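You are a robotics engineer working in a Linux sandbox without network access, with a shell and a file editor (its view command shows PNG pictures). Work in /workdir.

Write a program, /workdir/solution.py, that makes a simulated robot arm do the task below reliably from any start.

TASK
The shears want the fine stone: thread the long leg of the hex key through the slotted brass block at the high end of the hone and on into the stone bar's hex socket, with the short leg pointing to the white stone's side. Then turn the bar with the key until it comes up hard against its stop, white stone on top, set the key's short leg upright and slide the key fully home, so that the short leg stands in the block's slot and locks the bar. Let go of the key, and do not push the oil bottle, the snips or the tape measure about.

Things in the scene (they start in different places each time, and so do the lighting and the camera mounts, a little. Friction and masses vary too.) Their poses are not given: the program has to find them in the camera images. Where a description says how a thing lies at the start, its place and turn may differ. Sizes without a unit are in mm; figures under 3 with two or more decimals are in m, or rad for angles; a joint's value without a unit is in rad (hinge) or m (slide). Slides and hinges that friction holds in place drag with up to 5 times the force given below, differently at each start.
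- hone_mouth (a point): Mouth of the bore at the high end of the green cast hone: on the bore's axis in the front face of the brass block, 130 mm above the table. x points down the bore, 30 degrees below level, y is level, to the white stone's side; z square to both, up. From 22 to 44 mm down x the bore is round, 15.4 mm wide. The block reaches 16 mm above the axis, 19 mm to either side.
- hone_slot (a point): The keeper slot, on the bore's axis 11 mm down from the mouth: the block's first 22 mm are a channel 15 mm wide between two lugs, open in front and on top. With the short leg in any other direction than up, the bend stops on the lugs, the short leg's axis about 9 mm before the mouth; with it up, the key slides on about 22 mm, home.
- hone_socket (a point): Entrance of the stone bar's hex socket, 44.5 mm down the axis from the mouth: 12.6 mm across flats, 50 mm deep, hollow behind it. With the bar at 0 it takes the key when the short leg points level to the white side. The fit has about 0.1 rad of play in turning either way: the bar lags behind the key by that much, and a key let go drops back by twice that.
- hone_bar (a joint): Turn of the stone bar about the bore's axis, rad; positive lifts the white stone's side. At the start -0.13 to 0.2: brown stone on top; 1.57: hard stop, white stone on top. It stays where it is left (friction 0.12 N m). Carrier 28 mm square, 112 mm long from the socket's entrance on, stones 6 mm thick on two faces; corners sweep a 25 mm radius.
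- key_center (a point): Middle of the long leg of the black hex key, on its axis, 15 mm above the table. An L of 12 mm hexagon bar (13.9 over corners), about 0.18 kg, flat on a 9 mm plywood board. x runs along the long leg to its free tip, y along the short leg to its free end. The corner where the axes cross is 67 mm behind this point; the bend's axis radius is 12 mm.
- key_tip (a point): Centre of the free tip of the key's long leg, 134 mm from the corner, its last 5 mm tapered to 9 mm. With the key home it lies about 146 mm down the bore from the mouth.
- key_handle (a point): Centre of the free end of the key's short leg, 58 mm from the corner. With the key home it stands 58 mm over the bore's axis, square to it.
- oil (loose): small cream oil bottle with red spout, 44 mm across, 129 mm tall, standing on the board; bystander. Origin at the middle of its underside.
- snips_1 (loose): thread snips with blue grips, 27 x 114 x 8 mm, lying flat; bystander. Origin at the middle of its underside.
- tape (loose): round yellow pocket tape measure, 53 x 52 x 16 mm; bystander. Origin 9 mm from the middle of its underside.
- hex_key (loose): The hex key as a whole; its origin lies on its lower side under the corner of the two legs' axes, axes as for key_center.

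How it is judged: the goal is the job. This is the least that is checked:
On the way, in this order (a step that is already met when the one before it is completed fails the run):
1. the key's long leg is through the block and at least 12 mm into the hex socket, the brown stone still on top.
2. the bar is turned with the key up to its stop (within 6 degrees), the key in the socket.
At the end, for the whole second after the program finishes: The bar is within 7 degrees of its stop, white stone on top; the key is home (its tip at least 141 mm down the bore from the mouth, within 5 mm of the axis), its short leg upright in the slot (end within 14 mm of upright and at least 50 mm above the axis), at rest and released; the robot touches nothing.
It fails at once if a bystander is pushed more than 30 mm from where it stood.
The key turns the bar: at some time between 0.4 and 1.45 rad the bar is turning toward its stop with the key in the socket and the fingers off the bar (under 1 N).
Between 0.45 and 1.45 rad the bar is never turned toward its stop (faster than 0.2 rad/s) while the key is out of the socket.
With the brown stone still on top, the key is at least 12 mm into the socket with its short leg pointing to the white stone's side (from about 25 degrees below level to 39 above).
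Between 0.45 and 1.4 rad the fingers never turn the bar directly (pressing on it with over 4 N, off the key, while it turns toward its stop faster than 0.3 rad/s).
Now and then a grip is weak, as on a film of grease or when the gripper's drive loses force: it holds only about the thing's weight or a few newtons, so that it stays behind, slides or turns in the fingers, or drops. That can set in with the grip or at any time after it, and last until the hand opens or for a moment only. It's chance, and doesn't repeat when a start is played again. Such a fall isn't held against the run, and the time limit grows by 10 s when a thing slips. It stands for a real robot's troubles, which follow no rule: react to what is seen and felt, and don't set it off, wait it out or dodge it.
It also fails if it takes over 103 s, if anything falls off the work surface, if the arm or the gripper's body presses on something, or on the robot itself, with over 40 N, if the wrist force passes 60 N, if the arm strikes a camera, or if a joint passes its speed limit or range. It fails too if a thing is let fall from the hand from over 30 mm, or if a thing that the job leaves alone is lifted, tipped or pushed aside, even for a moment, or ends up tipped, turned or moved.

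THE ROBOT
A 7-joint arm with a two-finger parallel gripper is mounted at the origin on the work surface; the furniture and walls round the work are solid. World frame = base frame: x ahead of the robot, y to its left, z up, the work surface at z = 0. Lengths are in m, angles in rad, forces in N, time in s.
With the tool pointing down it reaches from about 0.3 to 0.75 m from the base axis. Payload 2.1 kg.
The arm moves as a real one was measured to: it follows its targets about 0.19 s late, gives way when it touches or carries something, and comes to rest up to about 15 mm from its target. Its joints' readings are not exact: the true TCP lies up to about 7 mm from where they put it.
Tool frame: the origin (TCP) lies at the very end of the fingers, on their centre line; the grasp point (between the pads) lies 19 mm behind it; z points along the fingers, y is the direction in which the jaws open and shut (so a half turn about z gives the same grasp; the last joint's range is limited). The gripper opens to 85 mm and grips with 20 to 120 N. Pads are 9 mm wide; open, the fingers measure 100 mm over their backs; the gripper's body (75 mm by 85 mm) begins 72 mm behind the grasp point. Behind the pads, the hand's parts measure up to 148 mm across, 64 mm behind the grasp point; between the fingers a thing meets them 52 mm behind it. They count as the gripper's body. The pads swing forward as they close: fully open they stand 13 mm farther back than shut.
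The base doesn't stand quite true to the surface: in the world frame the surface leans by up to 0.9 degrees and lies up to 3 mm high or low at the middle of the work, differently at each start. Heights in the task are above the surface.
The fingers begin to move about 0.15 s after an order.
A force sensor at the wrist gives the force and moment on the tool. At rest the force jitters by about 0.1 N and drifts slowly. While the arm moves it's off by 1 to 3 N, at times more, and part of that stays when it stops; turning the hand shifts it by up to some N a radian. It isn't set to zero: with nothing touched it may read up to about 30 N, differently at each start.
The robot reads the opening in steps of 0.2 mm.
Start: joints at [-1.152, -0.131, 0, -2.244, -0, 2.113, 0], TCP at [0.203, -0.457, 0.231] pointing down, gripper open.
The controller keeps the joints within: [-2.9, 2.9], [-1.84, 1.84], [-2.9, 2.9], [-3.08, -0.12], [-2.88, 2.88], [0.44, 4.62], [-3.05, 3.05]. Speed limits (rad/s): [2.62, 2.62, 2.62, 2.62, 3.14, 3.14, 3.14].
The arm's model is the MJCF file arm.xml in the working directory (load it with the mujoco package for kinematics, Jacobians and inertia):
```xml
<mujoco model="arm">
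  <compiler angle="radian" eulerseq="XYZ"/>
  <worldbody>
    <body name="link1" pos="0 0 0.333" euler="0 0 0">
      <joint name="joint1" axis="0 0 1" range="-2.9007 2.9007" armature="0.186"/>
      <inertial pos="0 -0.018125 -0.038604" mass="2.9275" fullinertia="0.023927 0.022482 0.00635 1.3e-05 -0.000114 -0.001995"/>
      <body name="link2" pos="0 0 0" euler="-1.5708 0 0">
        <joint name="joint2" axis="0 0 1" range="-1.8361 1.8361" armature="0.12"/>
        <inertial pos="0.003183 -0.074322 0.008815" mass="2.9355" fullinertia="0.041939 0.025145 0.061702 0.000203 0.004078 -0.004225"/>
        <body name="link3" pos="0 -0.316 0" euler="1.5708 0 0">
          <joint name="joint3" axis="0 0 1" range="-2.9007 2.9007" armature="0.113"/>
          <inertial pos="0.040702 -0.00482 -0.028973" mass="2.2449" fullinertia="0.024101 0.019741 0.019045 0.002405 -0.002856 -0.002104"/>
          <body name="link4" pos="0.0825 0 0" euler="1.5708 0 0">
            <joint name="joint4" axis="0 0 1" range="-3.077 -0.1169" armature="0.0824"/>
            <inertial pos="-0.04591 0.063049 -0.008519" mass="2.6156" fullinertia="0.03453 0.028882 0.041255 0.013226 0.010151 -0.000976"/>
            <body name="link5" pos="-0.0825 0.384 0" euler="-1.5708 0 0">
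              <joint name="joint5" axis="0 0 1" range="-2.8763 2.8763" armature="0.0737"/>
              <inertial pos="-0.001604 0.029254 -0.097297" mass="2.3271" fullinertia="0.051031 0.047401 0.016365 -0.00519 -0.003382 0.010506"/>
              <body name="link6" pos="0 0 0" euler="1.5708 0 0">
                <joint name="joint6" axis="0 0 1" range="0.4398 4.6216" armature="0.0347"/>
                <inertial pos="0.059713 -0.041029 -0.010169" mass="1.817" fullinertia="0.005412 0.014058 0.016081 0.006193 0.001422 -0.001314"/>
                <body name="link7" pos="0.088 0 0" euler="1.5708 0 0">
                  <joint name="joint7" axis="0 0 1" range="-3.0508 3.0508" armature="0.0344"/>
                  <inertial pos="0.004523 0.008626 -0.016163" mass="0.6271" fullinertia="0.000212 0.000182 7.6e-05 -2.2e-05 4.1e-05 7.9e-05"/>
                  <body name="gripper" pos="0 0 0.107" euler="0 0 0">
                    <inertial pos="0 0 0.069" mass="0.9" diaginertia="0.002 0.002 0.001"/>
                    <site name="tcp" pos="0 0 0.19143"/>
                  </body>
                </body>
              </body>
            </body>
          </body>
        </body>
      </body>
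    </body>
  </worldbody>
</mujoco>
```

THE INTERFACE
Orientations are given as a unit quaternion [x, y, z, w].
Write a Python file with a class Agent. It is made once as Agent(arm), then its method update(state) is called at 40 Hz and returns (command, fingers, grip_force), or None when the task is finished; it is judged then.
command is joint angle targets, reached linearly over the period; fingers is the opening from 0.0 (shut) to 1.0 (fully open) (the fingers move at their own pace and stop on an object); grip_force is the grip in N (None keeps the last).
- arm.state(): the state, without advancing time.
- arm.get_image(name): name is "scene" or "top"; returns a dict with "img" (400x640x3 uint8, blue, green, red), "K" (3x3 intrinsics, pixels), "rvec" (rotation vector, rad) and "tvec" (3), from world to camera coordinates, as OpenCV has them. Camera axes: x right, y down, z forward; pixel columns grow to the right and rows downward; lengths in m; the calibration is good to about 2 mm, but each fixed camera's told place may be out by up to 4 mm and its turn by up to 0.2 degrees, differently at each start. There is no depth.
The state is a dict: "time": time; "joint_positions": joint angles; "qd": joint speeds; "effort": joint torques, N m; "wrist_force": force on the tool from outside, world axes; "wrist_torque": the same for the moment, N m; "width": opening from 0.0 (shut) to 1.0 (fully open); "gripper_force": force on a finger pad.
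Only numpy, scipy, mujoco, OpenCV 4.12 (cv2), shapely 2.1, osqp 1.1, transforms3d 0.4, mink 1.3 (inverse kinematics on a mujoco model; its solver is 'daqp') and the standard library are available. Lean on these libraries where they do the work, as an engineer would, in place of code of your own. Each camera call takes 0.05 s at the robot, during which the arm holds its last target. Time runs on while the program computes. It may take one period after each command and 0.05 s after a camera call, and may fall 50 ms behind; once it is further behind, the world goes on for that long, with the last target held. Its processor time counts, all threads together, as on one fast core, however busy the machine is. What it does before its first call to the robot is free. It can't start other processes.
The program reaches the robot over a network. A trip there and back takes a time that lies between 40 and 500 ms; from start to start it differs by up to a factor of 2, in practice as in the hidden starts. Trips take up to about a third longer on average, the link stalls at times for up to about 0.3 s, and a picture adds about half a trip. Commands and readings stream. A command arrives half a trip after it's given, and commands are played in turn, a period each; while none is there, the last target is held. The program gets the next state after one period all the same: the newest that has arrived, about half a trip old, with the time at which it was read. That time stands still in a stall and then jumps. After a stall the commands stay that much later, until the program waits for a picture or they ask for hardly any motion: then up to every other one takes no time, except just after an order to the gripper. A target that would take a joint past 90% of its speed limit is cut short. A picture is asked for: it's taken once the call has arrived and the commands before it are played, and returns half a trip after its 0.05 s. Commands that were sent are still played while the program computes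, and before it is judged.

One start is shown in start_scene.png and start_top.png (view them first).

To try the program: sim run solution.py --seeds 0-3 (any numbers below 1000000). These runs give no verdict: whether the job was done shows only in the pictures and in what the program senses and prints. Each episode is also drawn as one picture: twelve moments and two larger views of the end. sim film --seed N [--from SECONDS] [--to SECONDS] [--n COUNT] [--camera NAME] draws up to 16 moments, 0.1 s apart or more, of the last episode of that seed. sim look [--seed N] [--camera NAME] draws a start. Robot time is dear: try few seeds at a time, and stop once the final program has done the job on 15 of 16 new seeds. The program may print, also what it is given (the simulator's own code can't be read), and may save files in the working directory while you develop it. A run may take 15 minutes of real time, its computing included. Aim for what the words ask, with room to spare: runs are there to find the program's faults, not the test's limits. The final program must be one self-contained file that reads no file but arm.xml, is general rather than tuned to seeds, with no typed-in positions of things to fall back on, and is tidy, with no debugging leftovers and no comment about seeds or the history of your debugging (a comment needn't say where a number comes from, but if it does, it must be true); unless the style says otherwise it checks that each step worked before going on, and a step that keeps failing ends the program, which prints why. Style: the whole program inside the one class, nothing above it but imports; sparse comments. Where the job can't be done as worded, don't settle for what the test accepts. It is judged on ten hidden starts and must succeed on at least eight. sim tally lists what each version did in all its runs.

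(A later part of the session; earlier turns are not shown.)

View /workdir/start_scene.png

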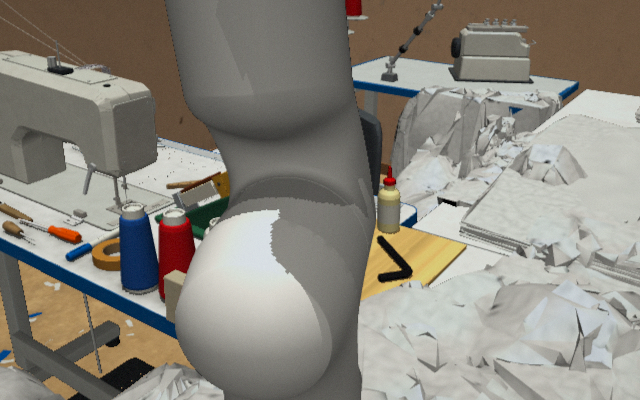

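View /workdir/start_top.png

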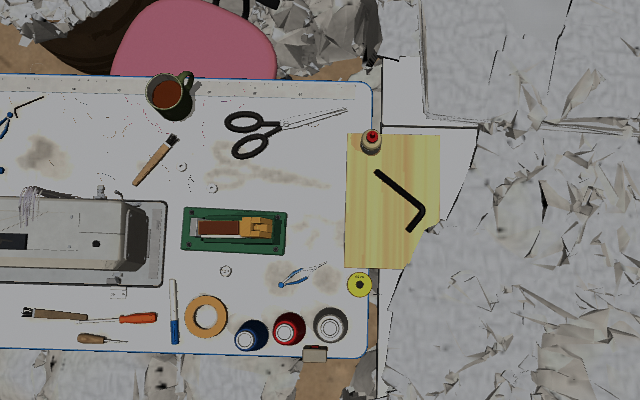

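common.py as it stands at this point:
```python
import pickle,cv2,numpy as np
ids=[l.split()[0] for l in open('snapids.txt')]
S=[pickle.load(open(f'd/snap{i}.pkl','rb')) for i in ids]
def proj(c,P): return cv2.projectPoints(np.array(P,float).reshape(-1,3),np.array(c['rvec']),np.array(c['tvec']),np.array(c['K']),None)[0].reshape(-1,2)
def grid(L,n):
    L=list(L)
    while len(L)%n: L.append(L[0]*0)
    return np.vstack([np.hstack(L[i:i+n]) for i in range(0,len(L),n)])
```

```bash
cd /workdir; cat > solution.py <<'E'
import itertools
from collections import deque

import cv2
import mink
import mujoco
import numpy as np
import shapely
from scipy.ndimage import map_coordinates
from scipy.optimize import least_squares, minimize
from scipy.spatial.transform import Rotation


class Agent:
    """Threads the key by its long leg, then regrips the short leg to turn it and slide it home.

    Poses are 4x4 matrices. The key's frame has its origin where the legs' axes cross.
    'Depth' is how far the tip is down the bore, 'roll' the key's turn about the bore.
    """

    DT = 0.025
    LONG, SHORT = 0.134, 0.058
    MOUTH_HEIGHT, SLOPE = 0.130, np.pi / 6
    KEY_HEIGHT = 0.015
    SOCKET, ENGAGED, TURNING, HOME = 0.0445, 0.068, 0.116, 0.146
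    UPRIGHT, PLAY = np.pi / 2, 0.1
    CRANK_RADIUS = 0.045
    OPEN = 0.55

    # The arm's servo, fitted to logged motion: springs at the joints and the flange, dry friction.
    JOINT_K = np.array([40., 30., 50., 25., 35., 25., 10.])
    JOINT_D = np.array([4.2, 6.2, 5.2, 5.2, 3.2, 2.2, 1.1])
    FLANGE_K = np.repeat([400., 15.], 3)
    FLANGE_D = np.repeat([37., 2.], 3)
    FRICTION = np.array([0.72, 1.12, 0.65, 0.87, 0.87, 0.64, 0.38])
    SAG, KEY_WEIGHT = 1.8, 1.8
    JOINT_SPEED = np.array([1.2, 1.0, 1.2, 1.2, 1.5, 1.5, 1.9])

    def __init__(self, arm):
        self.arm = arm
        self.model = mujoco.MjModel.from_xml_path("arm.xml")
        self.data = mujoco.MjData(self.model)
        self.bounds = self.model.jnt_range.T + [[0.05], [-0.05]]
        self.model.jnt_range += [0.15, -0.15]
        self.model.jnt_range[3, 1] = -0.65
        self.model.jnt_range[6] = -10, 10
        self.config = mink.Configuration(self.model)
        self.limits = [mink.ConfigurationLimit(self.model)]
        self.tool_task = mink.FrameTask("tcp", "site", 1.0, 0.3, lm_damping=0.1)
        self.posture_task = mink.PostureTask(self.model, 0.003)
        self.q = None
        self.speed = np.zeros(7)
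        self.fingers, self.grip, self.payload = self.OPEN, 110.0, 0.0
        self.wrenches = deque(maxlen=12)
        self.zero = np.zeros(6)
        self.lag = 0.3
        self.shift = np.zeros(3)
        self.job = self.run()

    def update(self, state):
        self.state = state
        if self.q is None:
            self.q = np.array(state["joint_positions"])
        self.wrenches.append(np.r_[state["wrist_force"], state["wrist_torque"]])
        try:
            return next(self.job), self.fingers, self.grip
        except StopIteration:
            return None

    # ---------------------------------------------------------------- geometry

    @staticmethod
    def pose(x=0.0, y=0.0, z=0.0, yaw=0.0, pitch=0.0, roll=0.0):
        T = np.eye(4)
        T[:3, :3] = Rotation.from_euler("ZYX", [yaw, pitch, roll]).as_matrix()
        T[:3, 3] = x, y, z
        return T

    @staticmethod
    def apply(T, points):
        return np.asarray(points) @ T[:3, :3].T + T[:3, 3]

    def in_bore(self, bore, depth, roll, y=0.0, z=0.0):
        return bore @ self.pose(depth - self.LONG, y, z, roll=roll)

    def fk(self, q):
        self.data.qpos[:] = q
        mujoco.mj_kinematics(self.model, self.data)
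        T = np.eye(4)
        T[:3, :3], T[:3, 3] = self.data.site_xmat[0].reshape(3, 3), self.data.site_xpos[0]
        return T

    def tool(self):
        return self.fk(self.state["joint_positions"])

    def ik(self, T, start, posture=None, steps=2):
        self.config.update(start)
        self.tool_task.set_target(mink.SE3.from_matrix(T))
        self.posture_task.set_target(start if posture is None else posture)
        for _ in range(steps):
            step = mink.solve_ik(self.config, [self.tool_task, self.posture_task], 1.0, "daqp",
                                 1e-5, limits=self.limits)
            self.config.integrate_inplace(step, 1.0)
        return self.config.q.copy()

    def reach(self, T):
        """Joints for a tool pose, elbow up, or None."""
        bearing = np.arctan2(T[1, 3], T[0, 3])
        q = np.array([bearing, 0.3, 0.0, -1.9, 0.0, 2.2, 0.0])
        turn = self.fk(q)[:3, :3].T @ T[:3, :3]
        q[6] = np.arctan2(turn[1, 0] - turn[0, 1], turn[0, 0] + turn[1, 1])
        q = self.ik(T, q, steps=25)
        q[6] = (q[6] + np.pi) % (2 * np.pi) - np.pi
        return q if np.abs(self.fk(q) - T).max() < 0.003 else None

    def best_half_turn(self, keys, grasp):
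        """The grasp or its mirror twin, whichever keeps the last joint freest at these key poses."""
        joints = [self.reach(key @ grasp) for key in keys]
        if any(q is None for q in joints):
            return None
        last = np.abs([q[6] for q in joints])
        if min(last.max(), np.pi - last.min()) > 2.85:
            return None
        return grasp if last.max() < np.pi - last.min() else grasp @ self.pose(yaw=np.pi)

    # ---------------------------------------------------------------- motion

    def drive(self, q):
        """The target that makes the soft servo follow q despite its lag, friction and sag."""
        speed = (q - self.q) / self.DT
        accel = np.clip((speed - self.speed) / self.DT, -4, 4)
        self.q, self.speed = q, speed
        self.data.qpos[:] = q
        mujoco.mj_forward(self.model, self.data)
        J, J_tip, torque = np.zeros((6, 7)), np.zeros((3, 7)), np.zeros(7)
        mujoco.mj_jacBody(self.model, self.data, J[:3], J[3:], self.model.body("gripper").id)
        mujoco.mj_jacSite(self.model, self.data, J_tip, None, 0)
        mujoco.mj_mulM(self.model, self.data, torque, accel)
        torque += self.JOINT_D * speed + J.T @ (self.FLANGE_D * (J @ speed))
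        torque += self.FRICTION * np.clip(speed / 0.003, -1, 1)
        torque += self.SAG * J[2] + self.payload * J_tip[2]
        stiffness = np.diag(self.JOINT_K) + J.T @ (self.FLANGE_K[:, None] * J)
        return np.clip(q + np.linalg.solve(stiffness, torque), *self.bounds)

    def follow(self, T):
        return self.drive(self.q + np.clip(self.ik(T, self.q) - self.q, -0.04, 0.04))

    def ease(self, seconds):
        u = np.linspace(0, 1, int(seconds / self.DT) + 2)[1:]
        return u ** 3 * (10 - 15 * u + 6 * u ** 2)

    def hold(self, seconds):
        for _ in range(int(seconds / self.DT)):
            yield self.drive(self.q)

    def settle(self):
        yield from self.hold(self.lag)
        for _ in range(30):
            if np.abs(self.state["qd"]).max() < 0.01:
                break
            yield self.drive(self.q)

    def swing(self, T):
        start, goal = self.q, self.reach(T)
        if goal is None:
            raise RuntimeError("a pose is out of reach")
        for u in self.ease(max(0.8, 1.875 * np.max(np.abs(goal - start) / self.JOINT_SPEED))):
            yield self.drive(start + u * (goal - start))

    def move(self, T, speed=0.16):
        start = self.fk(self.q)
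        turn = Rotation.from_matrix(T[:3, :3] @ start[:3, :3].T).as_rotvec()
        way = T[:3, 3] - start[:3, 3]
        for u in self.ease(0.3 + max(np.linalg.norm(way) / speed, np.linalg.norm(turn) / 0.8)):
            now = start.copy()
            now[:3, :3] = Rotation.from_rotvec(u * turn).as_matrix() @ start[:3, :3]
            now[:3, 3] += u * way
            yield self.follow(now)

    def arrive(self, T, speed=0.16):
        """Moves to T, takes out what error is left and zeroes the wrist sensor."""
        yield from self.move(T, speed)
        yield from self.settle()
        error = T[:3, 3] - self.tool()[:3, 3]
        if np.linalg.norm(error) > 0.0015:
            yield from self.move(self.pose(*np.clip(error, -0.008, 0.008)) @ T)
            yield from self.settle()
        self.tare()

    def tare(self):
        self.zero = np.mean(list(self.wrenches)[-5:], axis=0)

    def wrench(self):
        return np.median(list(self.wrenches)[-3:], axis=0) - self.zero

    def touch(self, direction, distance, speed, force):
        """Advances until something pushes back; returns whether it did."""
        start, direction = self.fk(self.q), np.asarray(direction)
        for s in np.arange(0, distance + speed * self.lag, speed * self.DT):
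            if -self.wrench()[:3] @ direction > force:
                return True
            yield self.follow(self.pose(*direction * min(s, distance)) @ start)
        return False

    def holding(self):
        return 0.10 < self.state["width"] < 0.22 and self.state["gripper_force"] > 15

    def close(self):
        self.fingers = 0.0
        yield from self.hold(self.lag + 0.3)
        for _ in range(30):
            if self.holding():
                break
            yield self.drive(self.q)
        yield from self.hold(0.25)
        return self.holding()

    def release(self):
        self.fingers, self.payload = self.OPEN, 0.0
        for _ in range(60):
            yield self.drive(self.q)
            if self.state["width"] > self.OPEN - 0.1:
                break

    # ---------------------------------------------------------------- vision

    def look(self):
        before = self.arm.state()["time"]
        view = self.arm.get_image("top")
        self.state = self.arm.state()
        self.lag = 0.5 * self.lag + 0.5 * np.clip(self.state["time"] - before + 0.05, 0.2, 0.7)
        self.K = np.array(view["K"])
        self.camera = np.eye(4)
        self.camera[:3, :3] = Rotation.from_rotvec(np.ravel(view["rvec"])).as_matrix()
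        self.camera[:3, 3] = np.ravel(view["tvec"])
        image = view["img"].astype(np.float32)
        if not hasattr(self, "white"):
            self.white = np.median(image.reshape(-1, 3), axis=0)
        self.image = image * (140 / self.white)
        # How much darker each pixel is than its surroundings, for things no wider than the key.
        value = self.image.max(axis=2)
        around = cv2.morphologyEx(value, cv2.MORPH_CLOSE, cv2.getStructuringElement(cv2.MORPH_ELLIPSE, (13, 13)))
        self.dark = (around - value) / np.maximum(around - np.percentile(value, 0.1), 25)

    def project(self, points):
        rays = self.apply(self.camera, points) @ self.K.T
        return rays[:, :2] / rays[:, 2:]

    def unproject(self, pixels, height):
        world = np.linalg.inv(self.camera)
        rays = np.c_[pixels, np.ones(len(pixels))] @ np.linalg.inv(self.K).T @ world[:3, :3].T
        return world[:3, 3] + rays * (height - world[2, 3]) / rays[:, 2:]

    @staticmethod
    def blobs(mask, smallest, largest):
        count, labels, stats, _ = cv2.connectedComponentsWithStats(mask.astype(np.uint8))
        return [np.argwhere(labels == i)[:, ::-1] for i in np.argsort(-stats[1:, 4]) + 1
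                if smallest <= stats[i, 4] <= largest]

    @staticmethod
    def colours(image):
        blue, green, red = cv2.split(image)
        hue = cv2.cvtColor(image, cv2.COLOR_BGR2HSV)[..., 0]
        return hue, red - blue, (green - red > 0.1 * green + 2) & (green > blue)

    def outline(self, mask, origin, zoom):
        """Points round the convex hull of a zoomed mask's largest blob, in picture pixels."""
        mask = cv2.morphologyEx(mask.astype(np.uint8), cv2.MORPH_OPEN, np.ones((2 * zoom + 1,) * 2))
        contours = cv2.findContours(mask, cv2.RETR_EXTERNAL, cv2.CHAIN_APPROX_SIMPLE)[0]
        if not contours:
            raise RuntimeError("the hone is not in view")
        hull = cv2.convexHull(max(contours, key=cv2.contourArea))[:, 0]
        ring = shapely.LinearRing((hull + 0.5) / zoom - 0.5 + origin)
        return shapely.get_coordinates(ring.interpolate(np.linspace(0, 1, 150), normalized=True))

    def find_hone(self):
        """The mouth's frame: heading from the green base plate, place from the brass block."""
        green = cv2.morphologyEx(self.colours(self.image)[2].astype(np.uint8), cv2.MORPH_CLOSE, np.ones((5, 5)))
        plates = self.blobs(green, 1200, 7000)
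        if not plates:
            raise RuntimeError("the hone is not in view")
        origin, end, zoom = np.maximum(plates[0].min(axis=0) - 8, 0), plates[0].max(axis=0) + 9, 4
        crop = cv2.resize(self.image[origin[1]:end[1], origin[0]:end[0]], None, fx=zoom, fy=zoom)
        hue, warmth, green = self.colours(crop)
        near = np.zeros(hue.shape, np.uint8)
        cv2.fillConvexPoly(near, cv2.convexHull((plates[0] - origin).astype(np.int32) * zoom), 1)
        brass = (hue > 25) & (hue < 62) & (cv2.dilate(near, np.ones((25, 25))) > 0)
        brass &= warmth > 0.3 * np.percentile(warmth[near > 0], 95)
        block = self.outline(brass, origin, zoom)
        rim = self.unproject(self.outline(green, origin, zoom), 0.008)[:, :2]

        centre, size, angle = cv2.minAreaRect(rim.astype(np.float32))
        yaw = np.radians(angle) + (np.pi / 2 if size[0] < size[1] else 0)
        guess = self.unproject(block, self.MOUTH_HEIGHT - 0.01).mean(axis=0)[:2]
        if (guess - centre) @ [np.cos(yaw), np.sin(yaw)] > 0:
            yaw += np.pi

        def off_plate(p):
            return (np.abs((rim - p[:2]) @ self.pose(yaw=p[2])[:2, :2]) - p[3:]).max(axis=1)

        yaw = least_squares(off_plate, [*centre, yaw, max(size) / 2, min(size) / 2],
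                            loss="cauchy", f_scale=0.0007).x[2]
        corners = list(itertools.product((0, 0.044), (-0.0185, 0.0185), (-0.032, 0.016)))

        def mouth(p):
            return self.pose(*p, self.MOUTH_HEIGHT, yaw, self.SLOPE)

        def off_block(p):
            hull = shapely.MultiPoint(self.project(self.apply(mouth(p), corners))).convex_hull
            inside = shapely.contains_xy(hull, *block.T)
            return shapely.distance(hull.exterior, shapely.points(block)) * np.where(inside, -1, 1)

        fit = least_squares(off_block, guess - 0.015 * np.array([np.cos(yaw), np.sin(yaw)]),
                            loss="soft_l1", f_scale=0.3, x_scale=0.001)
        if np.median(np.abs(fit.fun)) > 1.0:
            raise RuntimeError("the brass block was not recognised")
        return mouth(fit.x)

    def find_obstacles(self):
        """Upright cylinders (x, y, radius, top) round the oil bottle and the hone."""
        blue, green, red = cv2.split(self.image)
        caps = self.blobs((red > 1.9 * green) & (red > 60) & (np.abs(green - blue) < 0.2 * (red - green)), 25, 260)
        cylinders = []
        for cap in caps:
            x, y, _ = self.unproject(cap, 0.112).mean(axis=0)
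            cylinders += [(x, y, 0.023, 0.105), (x, y, 0.012, 0.142)]
        for x, y, z in self.apply(self.mouth, np.outer(np.linspace(0, 0.17, 6), [1, 0, 0])):
            cylinders += [(x, y, 0.03, z + 0.025), (x, y, 0.05, 0.015)]
        return np.array(cylinders)

    def likeness(self, key, long_from=0.016, long_to=LONG, short=True):
        """How well the picture shows a dark bar, with lighter flanks and ends, at this key pose."""
        legs = []
        if long_to - long_from > 0.01:
            legs.append(([long_from, 0, 0], [long_to, 0, 0], long_to == self.LONG))
        if short:
            legs.append(([0, 0.014, 0], [0, self.SHORT, 0], True))
        total = length = 0.0
        for start, end, free_end in legs:
            ends = self.apply(key, [start, end])
            a, b = self.project(ends)
            mm = 0.001 * self.K[0, 0] / self.apply(self.camera, ends[1])[2]
            span = np.linalg.norm(b - a)
            along = (b - a) / span * mm
            across = np.array([-along[1], along[0]])
            spine = np.linspace(a, b - 5 * along, 16)
            cuts = spine[:, None] + np.array([-9, -5, 0, 5, 9])[:, None] * across
            cap = b + np.array([-5, -2, 2, 5])[:, None] * along
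            dark = map_coordinates(self.dark, np.r_[cuts.reshape(-1, 2), cap].T[::-1], order=1)
            total += span * np.mean(dark[:-4].reshape(-1, 5) @ [-0.5, 0.35, 0.3, 0.35, -0.5])
            length += span
            if free_end:
                total += 14 * mm * dark[-4:] @ [0.5, 0.5, -0.5, -0.5]
                length += 14 * mm
        return total / length

    @staticmethod
    def search(score, starts, steps):
        """The best of the starts, polished; returns it with its score."""
        best = np.array(max(starts, key=score), float)
        simplex = np.vstack([np.zeros(len(best)), np.eye(len(best))])
        fit = minimize(lambda u: -score(best + u * steps), simplex[0], method="Nelder-Mead",
                       options=dict(initial_simplex=simplex, xatol=0.03, fatol=1e-3, maxfev=150))
        return best + fit.x * steps, -fit.fun

    def find_lying_key(self):
        """The key's pose where it lies flat, either side up, or None."""
        solid = cv2.morphologyEx((self.dark > 0.5).astype(np.uint8), cv2.MORPH_OPEN, np.ones((3, 3)))
        best, best_score = None, 0.55
        for blob in self.blobs(solid, 250, 1100):
            x, y, z = self.unproject(blob, self.KEY_HEIGHT).mean(axis=0)
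            for roll in (0, np.pi):
                def key(p):
                    return self.pose(p[0], p[1], z, p[2], roll=roll) @ self.pose(-0.048, -0.009)

                p, score = self.search(lambda p: self.likeness(key(p)),
                                       [(x, y, yaw) for yaw in np.arange(0, 2 * np.pi, 0.1)], [0.003, 0.003, 0.04])
                if score > best_score:
                    best, best_score = key(p), score
        return best

    def find_held_key(self, expected, grasp):
        """The key's offset (along, across, turn about the tip) from where the arm believes it is."""
        def key(p):
            return expected @ self.pose(self.LONG + p[0], p[1], yaw=p[2]) @ self.pose(-self.LONG)

        grid = np.arange(-0.021, 0.022, 0.003)
        p, score = self.search(lambda p: self.likeness(key(p), grasp[0, 3] + 0.025, short=False),
                               itertools.product(grid, grid, [0]), [0.002, 0.002, 0.02])
        return p if score > 0.45 else None

    def find_seated_key(self):
        """Depth and roll of the key in the hone, or None."""
        def score(p):
            return self.likeness(self.in_bore(self.mouth, *p), long_to=self.LONG + 0.012 - p[0])

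        grid = itertools.product(np.arange(0.03, 0.153, 0.005), np.arange(-1.8, 3.6, 0.15))
        p, found = self.search(score, grid, [0.003, 0.06])
        return p if found > 0.3 else None

    def white_on_top(self):
        spots = self.apply(self.mouth, list(itertools.product((0.09, 0.11, 0.13), (-0.004, 0.004), [0.02])))
        u, v = np.round(self.project(spots)).astype(int).T
        blue, _, red = np.median(self.image[v, u], axis=0)
        return blue > 0.75 * red and red > 50

    # ---------------------------------------------------------------- picking

    def clearance(self, tool):
        """Least distance from the half-open hand to the obstacles."""
        sections = np.array([(0.0, 0.008, 0.032), (0.02, 0.01, 0.034), (0.04, 0.014, 0.04), (0.055, 0.02, 0.056),
                             (0.07, 0.02, 0.068), (0.09, 0.02, 0.07), (0.11, 0.02, 0.06), (0.09, 0.038, 0.043),
                             (0.12, 0.038, 0.043), (0.15, 0.038, 0.043), (0.18, 0.05, 0.05), (0.22, 0.09, 0.09)])
        points = self.apply(tool, [(i * x, j * y, -back) for back, x, y in sections
                                   for i in (-1, 0, 1) for j in (-1, -0.5, 0, 0.5, 1)])
        aside = np.linalg.norm(points[:, None, :2] - self.obstacles[:, :2], axis=2) - self.obstacles[:, 2]
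        return np.maximum(aside, points[:, 2:] - self.obstacles[:, 3]).min()

    def showing_pose(self, lean, roll):
        """Where the key is held up to the camera: before the mouth, the hand leaning out of view."""
        yaw = np.arctan2(self.mouth[1, 0], self.mouth[0, 0])
        tip = self.pose(*self.mouth[:2, 3], 0.18, yaw) @ self.pose(-0.055, pitch=lean - 0.45)
        return tip @ self.pose(-self.LONG, roll=roll)

    def plan_grasp(self, key):
        """A grip across the long leg that clears the obstacles and reaches the bore: (grasp, lean)."""
        roll = 0.0 if key[2, 2] > 0 else np.pi
        options = []
        for along, lean in itertools.product(np.arange(0.024, 0.059, 0.006), np.radians(np.arange(10, 56, 5))):
            grasp = self.pose(along, roll=roll) @ self.pose(pitch=-lean, roll=np.pi) @ self.pose(z=0.005)
            room = min(self.clearance(key @ grasp), 0.022)
            options.append((abs(along - 0.042) + 0.03 * abs(lean - 0.35) - 5 * room, room, lean, grasp))
        for _, room, lean, grasp in sorted(options, key=lambda option: option[0]):
            stations = [key, self.pose(z=0.19) @ key, self.showing_pose(lean, roll),
                        self.in_bore(self.mouth, 0, roll), self.in_bore(self.mouth, self.ENGAGED + 0.01, roll)]
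            grasp = self.best_half_turn(stations, grasp) if room > 0.003 else None
            if grasp is not None:
                return grasp, lean
        raise RuntimeError("no grip on the key is both clear and within reach")

    def above(self, tool):
        T = tool.copy()
        T[2, 3] = 0.165 + 0.1 * np.hypot(*tool[:2, 2])
        return T

    def pick(self, key, grasp):
        """Feels for the surface beside the key and grips it; returns the tool pose there, or None."""
        target = key @ grasp
        yield from self.swing(self.above(target))
        yield from self.arrive(self.pose(z=0.014) @ target)
        if (yield from self.touch([0, 0, -1], 0.045, 0.02, 3.0)):
            place = self.tool()
            yield from self.move(self.pose(z=-0.001) @ place)
            if (yield from self.close()):
                self.shift[2] = place[2, 3] + 0.0015 - target[2, 3]
                self.payload = self.KEY_WEIGHT
                yield from self.move(self.above(place))
                return place
        yield from self.release()
        yield from self.move(self.above(target))
        return None

    def put_back(self, place):
        yield from self.swing(self.above(place))
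        yield from self.arrive(self.pose(z=0.02) @ place)
        yield from self.touch([0, 0, -1], 0.026, 0.025, 4.0)
        yield from self.release()
        yield from self.move(self.above(place))

    # ---------------------------------------------------------------- threading

    def depth_and_roll(self, bore, grasp):
        key = np.linalg.inv(bore) @ self.tool() @ np.linalg.inv(grasp)
        return key[0, 3] + self.LONG, np.arctan2(key[2, 1], key[1, 1])

    def slide(self, bore, grasp, start, goal, roll, sway, force=7.0, speed=0.02):
        """Pushes the key down to a depth, wiggling while it sticks; returns the roll there, or None."""
        depth, stuck, pose = start, 0.0, None
        for _ in range(int(((goal - start) / speed + 8) / self.DT)):
            if not self.holding():
                break
            reached, rolled = self.depth_and_roll(bore, grasp)
            if reached > goal:
                return rolled
            load = -self.wrench()[:3] @ bore[:3, 0]
            depth = min(depth + speed * self.DT * np.clip(1.5 * (1 - load / force), -0.5, 1), goal + 0.018)
            if load > 0.6 * force:
                stuck += self.DT
            radius = 0.003 * min(stuck, 1.0)
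            pose = self.in_bore(bore, depth, roll + sway * np.sin(1.7 * stuck),
                                radius * np.sin(5 * stuck), radius * np.cos(5 * stuck))
            yield self.follow(pose @ grasp)
        return None

    def lower_into_slot(self, bore, grasp, roll, side):
        """Lays the tip on the slot's floor; returns the bore's frame as felt, or None."""
        rest = self.in_bore(bore, 0.013, roll, side, -0.001) @ grasp
        yield from self.arrive(self.pose(z=0.026) @ rest)
        if not (yield from self.touch([0, 0, -1], 0.044, 0.014, 2.0)):
            return None
        tip = self.apply(self.tool() @ np.linalg.inv(grasp), [self.LONG, 0, 0])
        _, y, z = self.apply(np.linalg.inv(bore), tip)
        return bore @ self.pose(0, y, z + 0.001) @ self.pose(-np.tan(self.SLOPE) * z) if z < 0.011 else None

    def thread(self, grasp, lean, roll):
        """Brings the held key into the hone; returns whether it is in."""
        show = self.showing_pose(lean, roll)
        yield from self.swing(show @ grasp)
        yield from self.settle()
        self.look()
        expected = self.pose(z=-self.shift[2]) @ self.tool() @ np.linalg.inv(grasp)
        offset = self.find_held_key(expected, grasp) if self.holding() else None
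        if offset is None or abs(offset[2]) > 0.08:
            print("the key is not where it should be in the hand")
            return False
        self.shift[:2] = -expected[:2, :2] @ offset[:2]
        grasp = self.pose(self.LONG, yaw=-offset[2]) @ self.pose(-self.LONG) @ grasp
        seen = self.pose(*self.shift) @ self.mouth
        goal = self.ENGAGED if roll == 0 else self.SOCKET - 0.008
        for side in (0, 0.004, -0.004):
            bore = yield from self.lower_into_slot(seen, grasp, roll, side)
            if bore is not None:
                depth = self.depth_and_roll(bore, grasp)[0]
                yield from self.move(self.in_bore(bore, depth, roll + 0.03) @ grasp)
                if (yield from self.slide(bore, grasp, depth, goal, roll + 0.03, 0.2)) is not None:
                    yield from self.settle()
                    key = np.linalg.inv(bore) @ self.tool() @ np.linalg.inv(grasp)
                    self.bore = bore @ self.pose(0, *self.apply(key, [grasp[0, 3], 0, 0])[1:])
                    yield from self.move(self.tool())
                    return True
                yield from self.move(self.in_bore(bore, -0.005, roll) @ grasp, 0.06)
            print("the key did not go in")
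            yield from self.move(self.in_bore(seen, -0.01, roll, z=0.03) @ grasp)
            if not self.holding():
                break
        yield from self.move(show @ grasp)
        return False

    # ---------------------------------------------------------------- turning

    def crank_grasp(self, depth, roll):
        """A grip on the short leg's flats from behind, the hand parallel to the bore."""
        grasp = self.pose(0.015, self.CRANK_RADIUS, pitch=np.pi / 2) @ self.pose(yaw=np.pi / 2)
        rolls = np.linspace(min(roll, 0) - 0.1, max(roll, self.UPRIGHT + 0.3), 4)
        grasp = self.best_half_turn([self.in_bore(self.bore, depth, r) for r in rolls], grasp)
        if grasp is None:
            raise RuntimeError("the short leg is out of reach")
        return grasp

    def torque(self):
        """What the key puts up against being turned towards the stop."""
        force, moment = np.split(self.wrench(), 2)
        return -self.bore[:3, 0] @ (moment + np.cross(self.tool()[:3, 3] - self.bore[:3, 3], force))

    def turn_to_stop(self, grasp, roll):
        drag, speed = [], 0.0
        while roll < self.UPRIGHT + self.PLAY + 0.3 and self.holding():
            rolled = self.depth_and_roll(self.bore, grasp)[1]
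            if rolled < self.UPRIGHT:
                drag.append(self.torque())
            elif self.torque() > np.median(drag[-25:] or [0]) + 0.45:
                return True
            speed = min(speed + 1.5 * self.DT, np.interp(roll, [1.25, 1.5], [0.6, 0.2]))
            roll += speed * self.DT
            yield self.follow(self.in_bore(self.bore, self.TURNING, roll) @ grasp)
        return False

    def crank(self, depth, roll):
        """Grips the short leg, turns the bar to its stop and slides the key home; returns any trouble."""
        grasp = self.crank_grasp(depth, roll)
        yield from self.swing(self.in_bore(self.bore, depth - 0.055, roll) @ grasp)
        yield from self.arrive(self.in_bore(self.bore, depth, roll) @ grasp, 0.08)
        if not (yield from self.close()):
            return "no firm grip on the short leg"
        if not self.engaged:
            depth, roll = min(depth, self.SOCKET - 0.006), 0.03
            for step in np.linspace(self.depth_and_roll(self.bore, grasp)[1] % (2 * np.pi), roll, 4):
                yield from self.move(self.in_bore(self.bore, depth, step) @ grasp)
        if depth < self.TURNING - 0.012:
            roll = yield from self.slide(self.bore, grasp, depth, self.TURNING - 0.01, roll, 0.2, 12.0, 0.03)
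            if roll is None:
                return "the key would not slide in"
        self.engaged = True
        yield from self.move(self.in_bore(self.bore, self.TURNING, roll) @ grasp)
        if not (yield from self.turn_to_stop(grasp, roll)):
            return "the bar's stop was not felt"
        self.stopped = True
        yield from self.move(self.in_bore(self.bore, self.TURNING, self.UPRIGHT + 0.02) @ grasp)
        if (yield from self.slide(self.bore, grasp, self.TURNING, self.HOME - 0.008,
                                  self.UPRIGHT + 0.02, 0.07, 12.0)) is None:
            return "the short leg would not enter the slot"
        if not (yield from self.touch(self.bore[:3, 0], 0.03, 0.015, 12.0)):
            return "the end of the slot was not felt"
        return None

    def let_go(self, distance):
        yield from self.settle()
        yield from self.move(self.tool())
        yield from self.release()
        yield from self.move(self.fk(self.q) @ self.pose(z=-distance))

    # ---------------------------------------------------------------- the job

    def stand_clear(self):
        """Lifts the hand and leans it out of the camera's view of the work."""
        tool = self.fk(self.q)
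        yield from self.move(self.pose(z=max(0.0, 0.22 - tool[2, 3])) @ tool)
        yield from self.swing(self.pose(yaw=-0.55) @ self.fk(self.q))

    def load(self, key):
        """Picks the key up and leaves it in the hone; returns whether it is there."""
        grasp, lean = self.plan_grasp(key)
        roll = 0.0 if key[2, 2] > 0 else np.pi
        place = yield from self.pick(key, grasp)
        if place is None:
            print("no firm grip on the long leg")
            return False
        if not (yield from self.thread(grasp, lean, roll)):
            if self.state["width"] > 0.05:
                yield from self.put_back(place)
            yield from self.release()
            return False
        self.engaged = roll == 0
        yield from self.release()
        yield from self.move(self.fk(self.q) @ self.pose(z=-0.07))
        yield from self.swing(self.in_bore(self.bore, self.ENGAGED - 0.06, 0, z=0.02)
                              @ self.crank_grasp(self.ENGAGED, 0))
        return True

    def work(self):
        self.look()
        self.mouth = self.find_hone()
        self.obstacles = self.find_obstacles()
        self.bore, self.engaged, self.stopped = self.mouth, False, False
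        seated = None
        for _ in range(7):
            if seated is None:
                key = self.find_lying_key()
                if key is None:
                    raise RuntimeError("the key is neither lying flat in view nor in the hone")
                in_view = yield from self.load(key)
            else:
                trouble = yield from self.crank(*seated)
                if trouble:
                    print(trouble)
                yield from self.let_go(0.06)
                in_view = True
            for _ in range(2):
                if not in_view:
                    yield from self.stand_clear()
                yield from self.hold(0.15)
                self.look()
                seated = self.find_seated_key()
                if seated is not None or not in_view:
                    break
                in_view = False
            if seated is not None:
                depth, roll = seated
                if depth > self.HOME - 0.005 and abs(roll - self.UPRIGHT) < 0.25 and self.white_on_top():
                    return
                self.engaged &= depth > self.SOCKET + 0.008
        raise RuntimeError("too many failed tries")

    def run(self):
        try:
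            yield from self.work()
            print("done: white stone on top, key home")
        except RuntimeError as reason:
            print("giving up:", reason)
        yield from self.hold(0.2)
E
cat > devtail.py <<'E'


import pickle, inspect
Base=Agent
class Agent(Base):
    def __init__(s,arm):
        super().__init__(arm); s.L=[]; s.V=[]; s.E=[]
        class A:
            def state(_): return arm.state()
            def get_image(_,n):
                v=arm.get_image(n); s.V.append((v,arm.state())); return v
        s.arm=A(); s.last=None
        def wrap(n):
            f=getattr(s,n)
            def g(*a,**k):
                r=f(*a,**k); s.E.append((n,s.state['time'],r))
                if n!='search' or len(a[2])==2 or n=='search' and r[1]>.4: print('%.1f'%s.state['time'],n,np.round(r[:3,3],4) if np.shape(r[0] if isinstance(r,tuple) else r)==(4,4) and not isinstance(r,tuple) else ((np.round(r[0],4),round(r[1],2)) if n=='search' else (r[0][:3,3].round(3),round(r[1],2)) if n=='plan_grasp' else r))
                return r
            setattr(s,n,g)
        for n in('find_hone','search','plan_grasp','white_on_top'): wrap(n)
    def update(s,st):
        try: r=super().update(st)
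        except Exception:
            import traceback; print(traceback.format_exc()); r=None
        g=s.job;n=[]
        while g is not None and g.gi_frame is not None: n.append(g.gi_code.co_name); g=g.gi_yieldfrom
        s.L.append(dict(st=st,q=s.q.copy(),n='/'.join(n[2:]),w=s.wrench(),bore=getattr(s,'bore',None),cmd=None if r is None else r[0]))
        if r is None:
            i=int(abs(s.V[0][0]['tvec'][0])*1e7); print('log',i,'shift',s.shift.round(4),'lag',round(s.lag,2))
            pickle.dump((s.L,s.V,s.E),open('d/run%d.pkl'%i,'wb'))
        return r
E
cat > v2.py <<'E'
from common import *
from solution import Agent
import time
np.set_printoptions(precision=3,suppress=True,linewidth=150)
out=[]
for k,s in enumerate(S):
    class A:
        def state(_): return {'time':0}
        def get_image(_,n): return s[0]
    a=Agent(A());t=time.time();a.look();a.mouth=a.find_hone();a.obstacles=a.find_obstacles();t1=time.time();key=a.find_lying_key();t2=time.time()
    g,l=a.plan_grasp(key);t3=time.time();a.bore=a.mouth;c=a.crank_grasp(.07,0);t4=time.time()
    print(k,a.mouth[:2,3],key[:2,3],round(a.likeness(key),2),len(a.obstacles)//2-6,'grasp',round(g[0,3],3),round(np.degrees(l)),'clr %.3f %.3f'%(a.clearance(key@g),min(a.clearance(a.in_bore(a.mouth,d,0)@c) for d in(.015,.07))),a.reach(key@g)[6].round(1),a.reach(a.in_bore(a.mouth,.07,0)@g)[6].round(1),a.reach(a.in_bore(a.mouth,.07,0)@c),a.find_seated_key(),a.white_on_top(),np.diff([t,t1,t2,t3,t4,time.time()]))
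    im=s[0]['img'].copy()
    cv2.polylines(im,[a.project(a.apply(key,[[.134,0,0],[0,0,0],[0,.058,0]])).round().astype(np.int32)],0,(0,255,0))
    for o in a.obstacles[:-12]: cv2.circle(im,tuple(a.project([[o[0],o[1],.11]])[0].astype(int)),12,(255,0,0))
    out.append(im[60:380,120:480])
cv2.imwrite('m.png',grid(out,5))
E
python v2.py
```

View /workdir/m.png

```text
0 [0.488 0.439] [0.55  0.175] 0.9 2 grasp 0.045 35 clr 0.022 0.021 -2.2 -0.6 [ 0.707  0.073 -0.121 -2.487  2.046  2.467 -0.965] None False [0.043 0.12  0.023 0.007 0.109]
1 [0.481 0.462] [0.582 0.16 ] 0.85 2 grasp 0.044 20 clr 0.034 0.021 -1.6 -1.0 [ 0.343  0.322  0.028 -2.144  1.288  2.039 -0.801] None False [0.039 0.147 0.021 0.007 0.108]
2 [0.523 0.457] [0.586 0.237] 0.86 2 grasp 0.043 10 clr 0.022 0.021 -0.4 2.4 [ 0.481  0.245 -0.043 -2.261  1.606  2.254 -0.816] [ 0.145 -0.908] False [0.037 0.233 0.021 0.007 0.107]
3 [0.409 0.38 ] [0.529 0.138] 0.89 2 grasp 0.044 20 clr 0.038 0.021 -0.8 -0.8 [ 0.544 -0.027 -0.219 -2.625  1.499  2.158 -0.932] None False [0.035 0.148 0.021 0.008 0.11 ]
4 [0.499 0.39 ] [0.499 0.238] 0.89 2 grasp 0.044 20 clr 0.031 0.021 -0.4 2.6 [ 0.562  0.046 -0.126 -2.529  1.859  2.367 -0.932] None False [0.035 0.112 0.021 0.007 0.11 ]
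5 [0.551 0.397] [0.602 0.147] 0.89 3 grasp 0.032 25 clr 0.022 0.021 -1.8 -0.8 [ 0.362  0.233 -0.048 -2.28   1.551  2.21  -0.823] None False [0.036 0.228 0.022 0.007 0.111]
6 [0.537 0.415] [0.568 0.288] 0.8 2 grasp 0.043 15 clr 0.029 0.021 -0.1 2.4 [ 0.411  0.222 -0.056 -2.295  1.577  2.225 -0.828] None False [0.036 0.187 0.021 0.007 0.112]
7 [0.47 0.43] [0.511 0.291] 0.92 2 grasp 0.044 20 clr 0.031 0.021 -0.3 2.5 [ 0.633  0.06  -0.126 -2.513  1.837  2.356 -0.923] None False [0.036 0.114 0.021 0.007 0.109]
8 [0.523 0.431] [0.477 0.165] 0.91 3 grasp 0.044 20 clr 0.105 0.021 0.0 -1.0 [ 0.272  0.332  0.038 -2.131  1.308  2.062 -0.79 ] None False [0.037 0.195 0.022 0.007 0.112]
9 [0.557 0.412] [0.612 0.217] 0.87 2 grasp 0.055 10 clr 0.010 0.021 -2.4 -0.7 [ 0.442  0.223 -0.063 -2.293  1.673  2.291 -0.83 ] [0.121 1.434] False [0.035 0.146 0.021 0.007 0.11 ]
10 [0.515 0.376] [0.438 0.201] 0.84 2 grasp 0.044 20 clr 0.068 0.021 0.7 -0.6 [ 0.487  0.085 -0.127 -2.482  1.74   2.303 -0.9  ] None False [0.034 0.117 0.021 0.007 0.11 ]
11 [0.456 0.461] [0.588 0.159] 0.76 2 grasp 0.044 20 clr 0.022 0.021 -2.2 -0.8 [ 0.51   0.194 -0.076 -2.334  1.484  2.148 -0.848] [0.121 1.467] False [0.037 0.188 0.021 0.007 0.109]
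12 [0.523 0.389] [0.548 0.146] 0.9 2 grasp 0.044 20 clr 0.052 0.021 -1.8 -0.9 [ 0.298  0.241 -0.041 -2.266  1.394  2.093 -0.833] None False [0.035 0.117 0.021 0.007 0.111]
13 [0.516 0.448] [0.53  0.285] 0.85 2 grasp 0.044 20 clr 0.031 0.021 -0.4 2.1 [ 0.235  0.391  0.09  -2.041  1.214  2.012 -0.768] None False [0.036 0.146 0.021 0.007 0.11 ]
14 [0.531 0.404] [0.55  0.258] 0.88 2 grasp 0.026 25 clr 0.015 0.021 -1.0 2.0 [ 0.179  0.364  0.063 -2.08   1.211  1.991 -0.79 ] None False [0.034 0.08  0.022 0.007 0.108]
15 [0.518 0.396] [0.509 0.168] 0.86 2 grasp 0.044 20 clr 0.066 0.021 -1.5 -0.6 [ 0.562  0.088 -0.121 -2.475  1.872  2.379 -0.918] None False [0.036 0.147 0.021 0.007 0.108]
16 [0.508 0.444] [0.612 0.205] 0.87 2 grasp 0.055 10 clr 0.013 0.021 0.6 2.5 [ 0.539  0.182 -0.086 -2.351  1.687  2.287 -0.852] None False [0.036 0.177 0.022 0.007 0.11 ]
17 [0.518 0.387] [0.459 0.268] 0.84 2 grasp 0.044 20 clr 0.024 0.021 2.2 -0.8 [ 0.364  0.188 -0.079 -2.342  1.487  2.149 -0.85 ] [0.121 1.554] False [0.034 0.207 0.021 0.007 0.11 ]
18 [0.488 0.464] [0.46  0.135] 0.88 2 grasp 0.044 20 clr 0.174 0.021 -0.3 -0.5 [ 0.741  0.116 -0.129 -2.432  2.013  2.459 -0.937] None False [0.036 0.11  0.021 0.007 0.112]
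19 [0.466 0.428] [0.523 0.128] 0.9 2 grasp 0.044 20 clr 0.114 0.021 -0.4 -0.5 [ 0.679  0.021 -0.107 -2.556  2.012  2.442 -0.976] None False [0.037 0.146 0.022 0.007 0.11 ]
Traceback (most recent call last):
  File "/workdir/v2.py", line 11, in <module>
    g,l=a.plan_grasp(key);t3=time.time();a.bore=a.mouth;c=a.crank_grasp(.07,0);t4=time.time()
        ~~~~~~~~~~~~^^^^^
  File "/workdir/solution.py", line 427, in plan_grasp
    roll = 0.0 if key[2, 2] > 0 else np.pi
                  ~~~^^^^^^
TypeError: 'NoneType' object is not subscriptable
```

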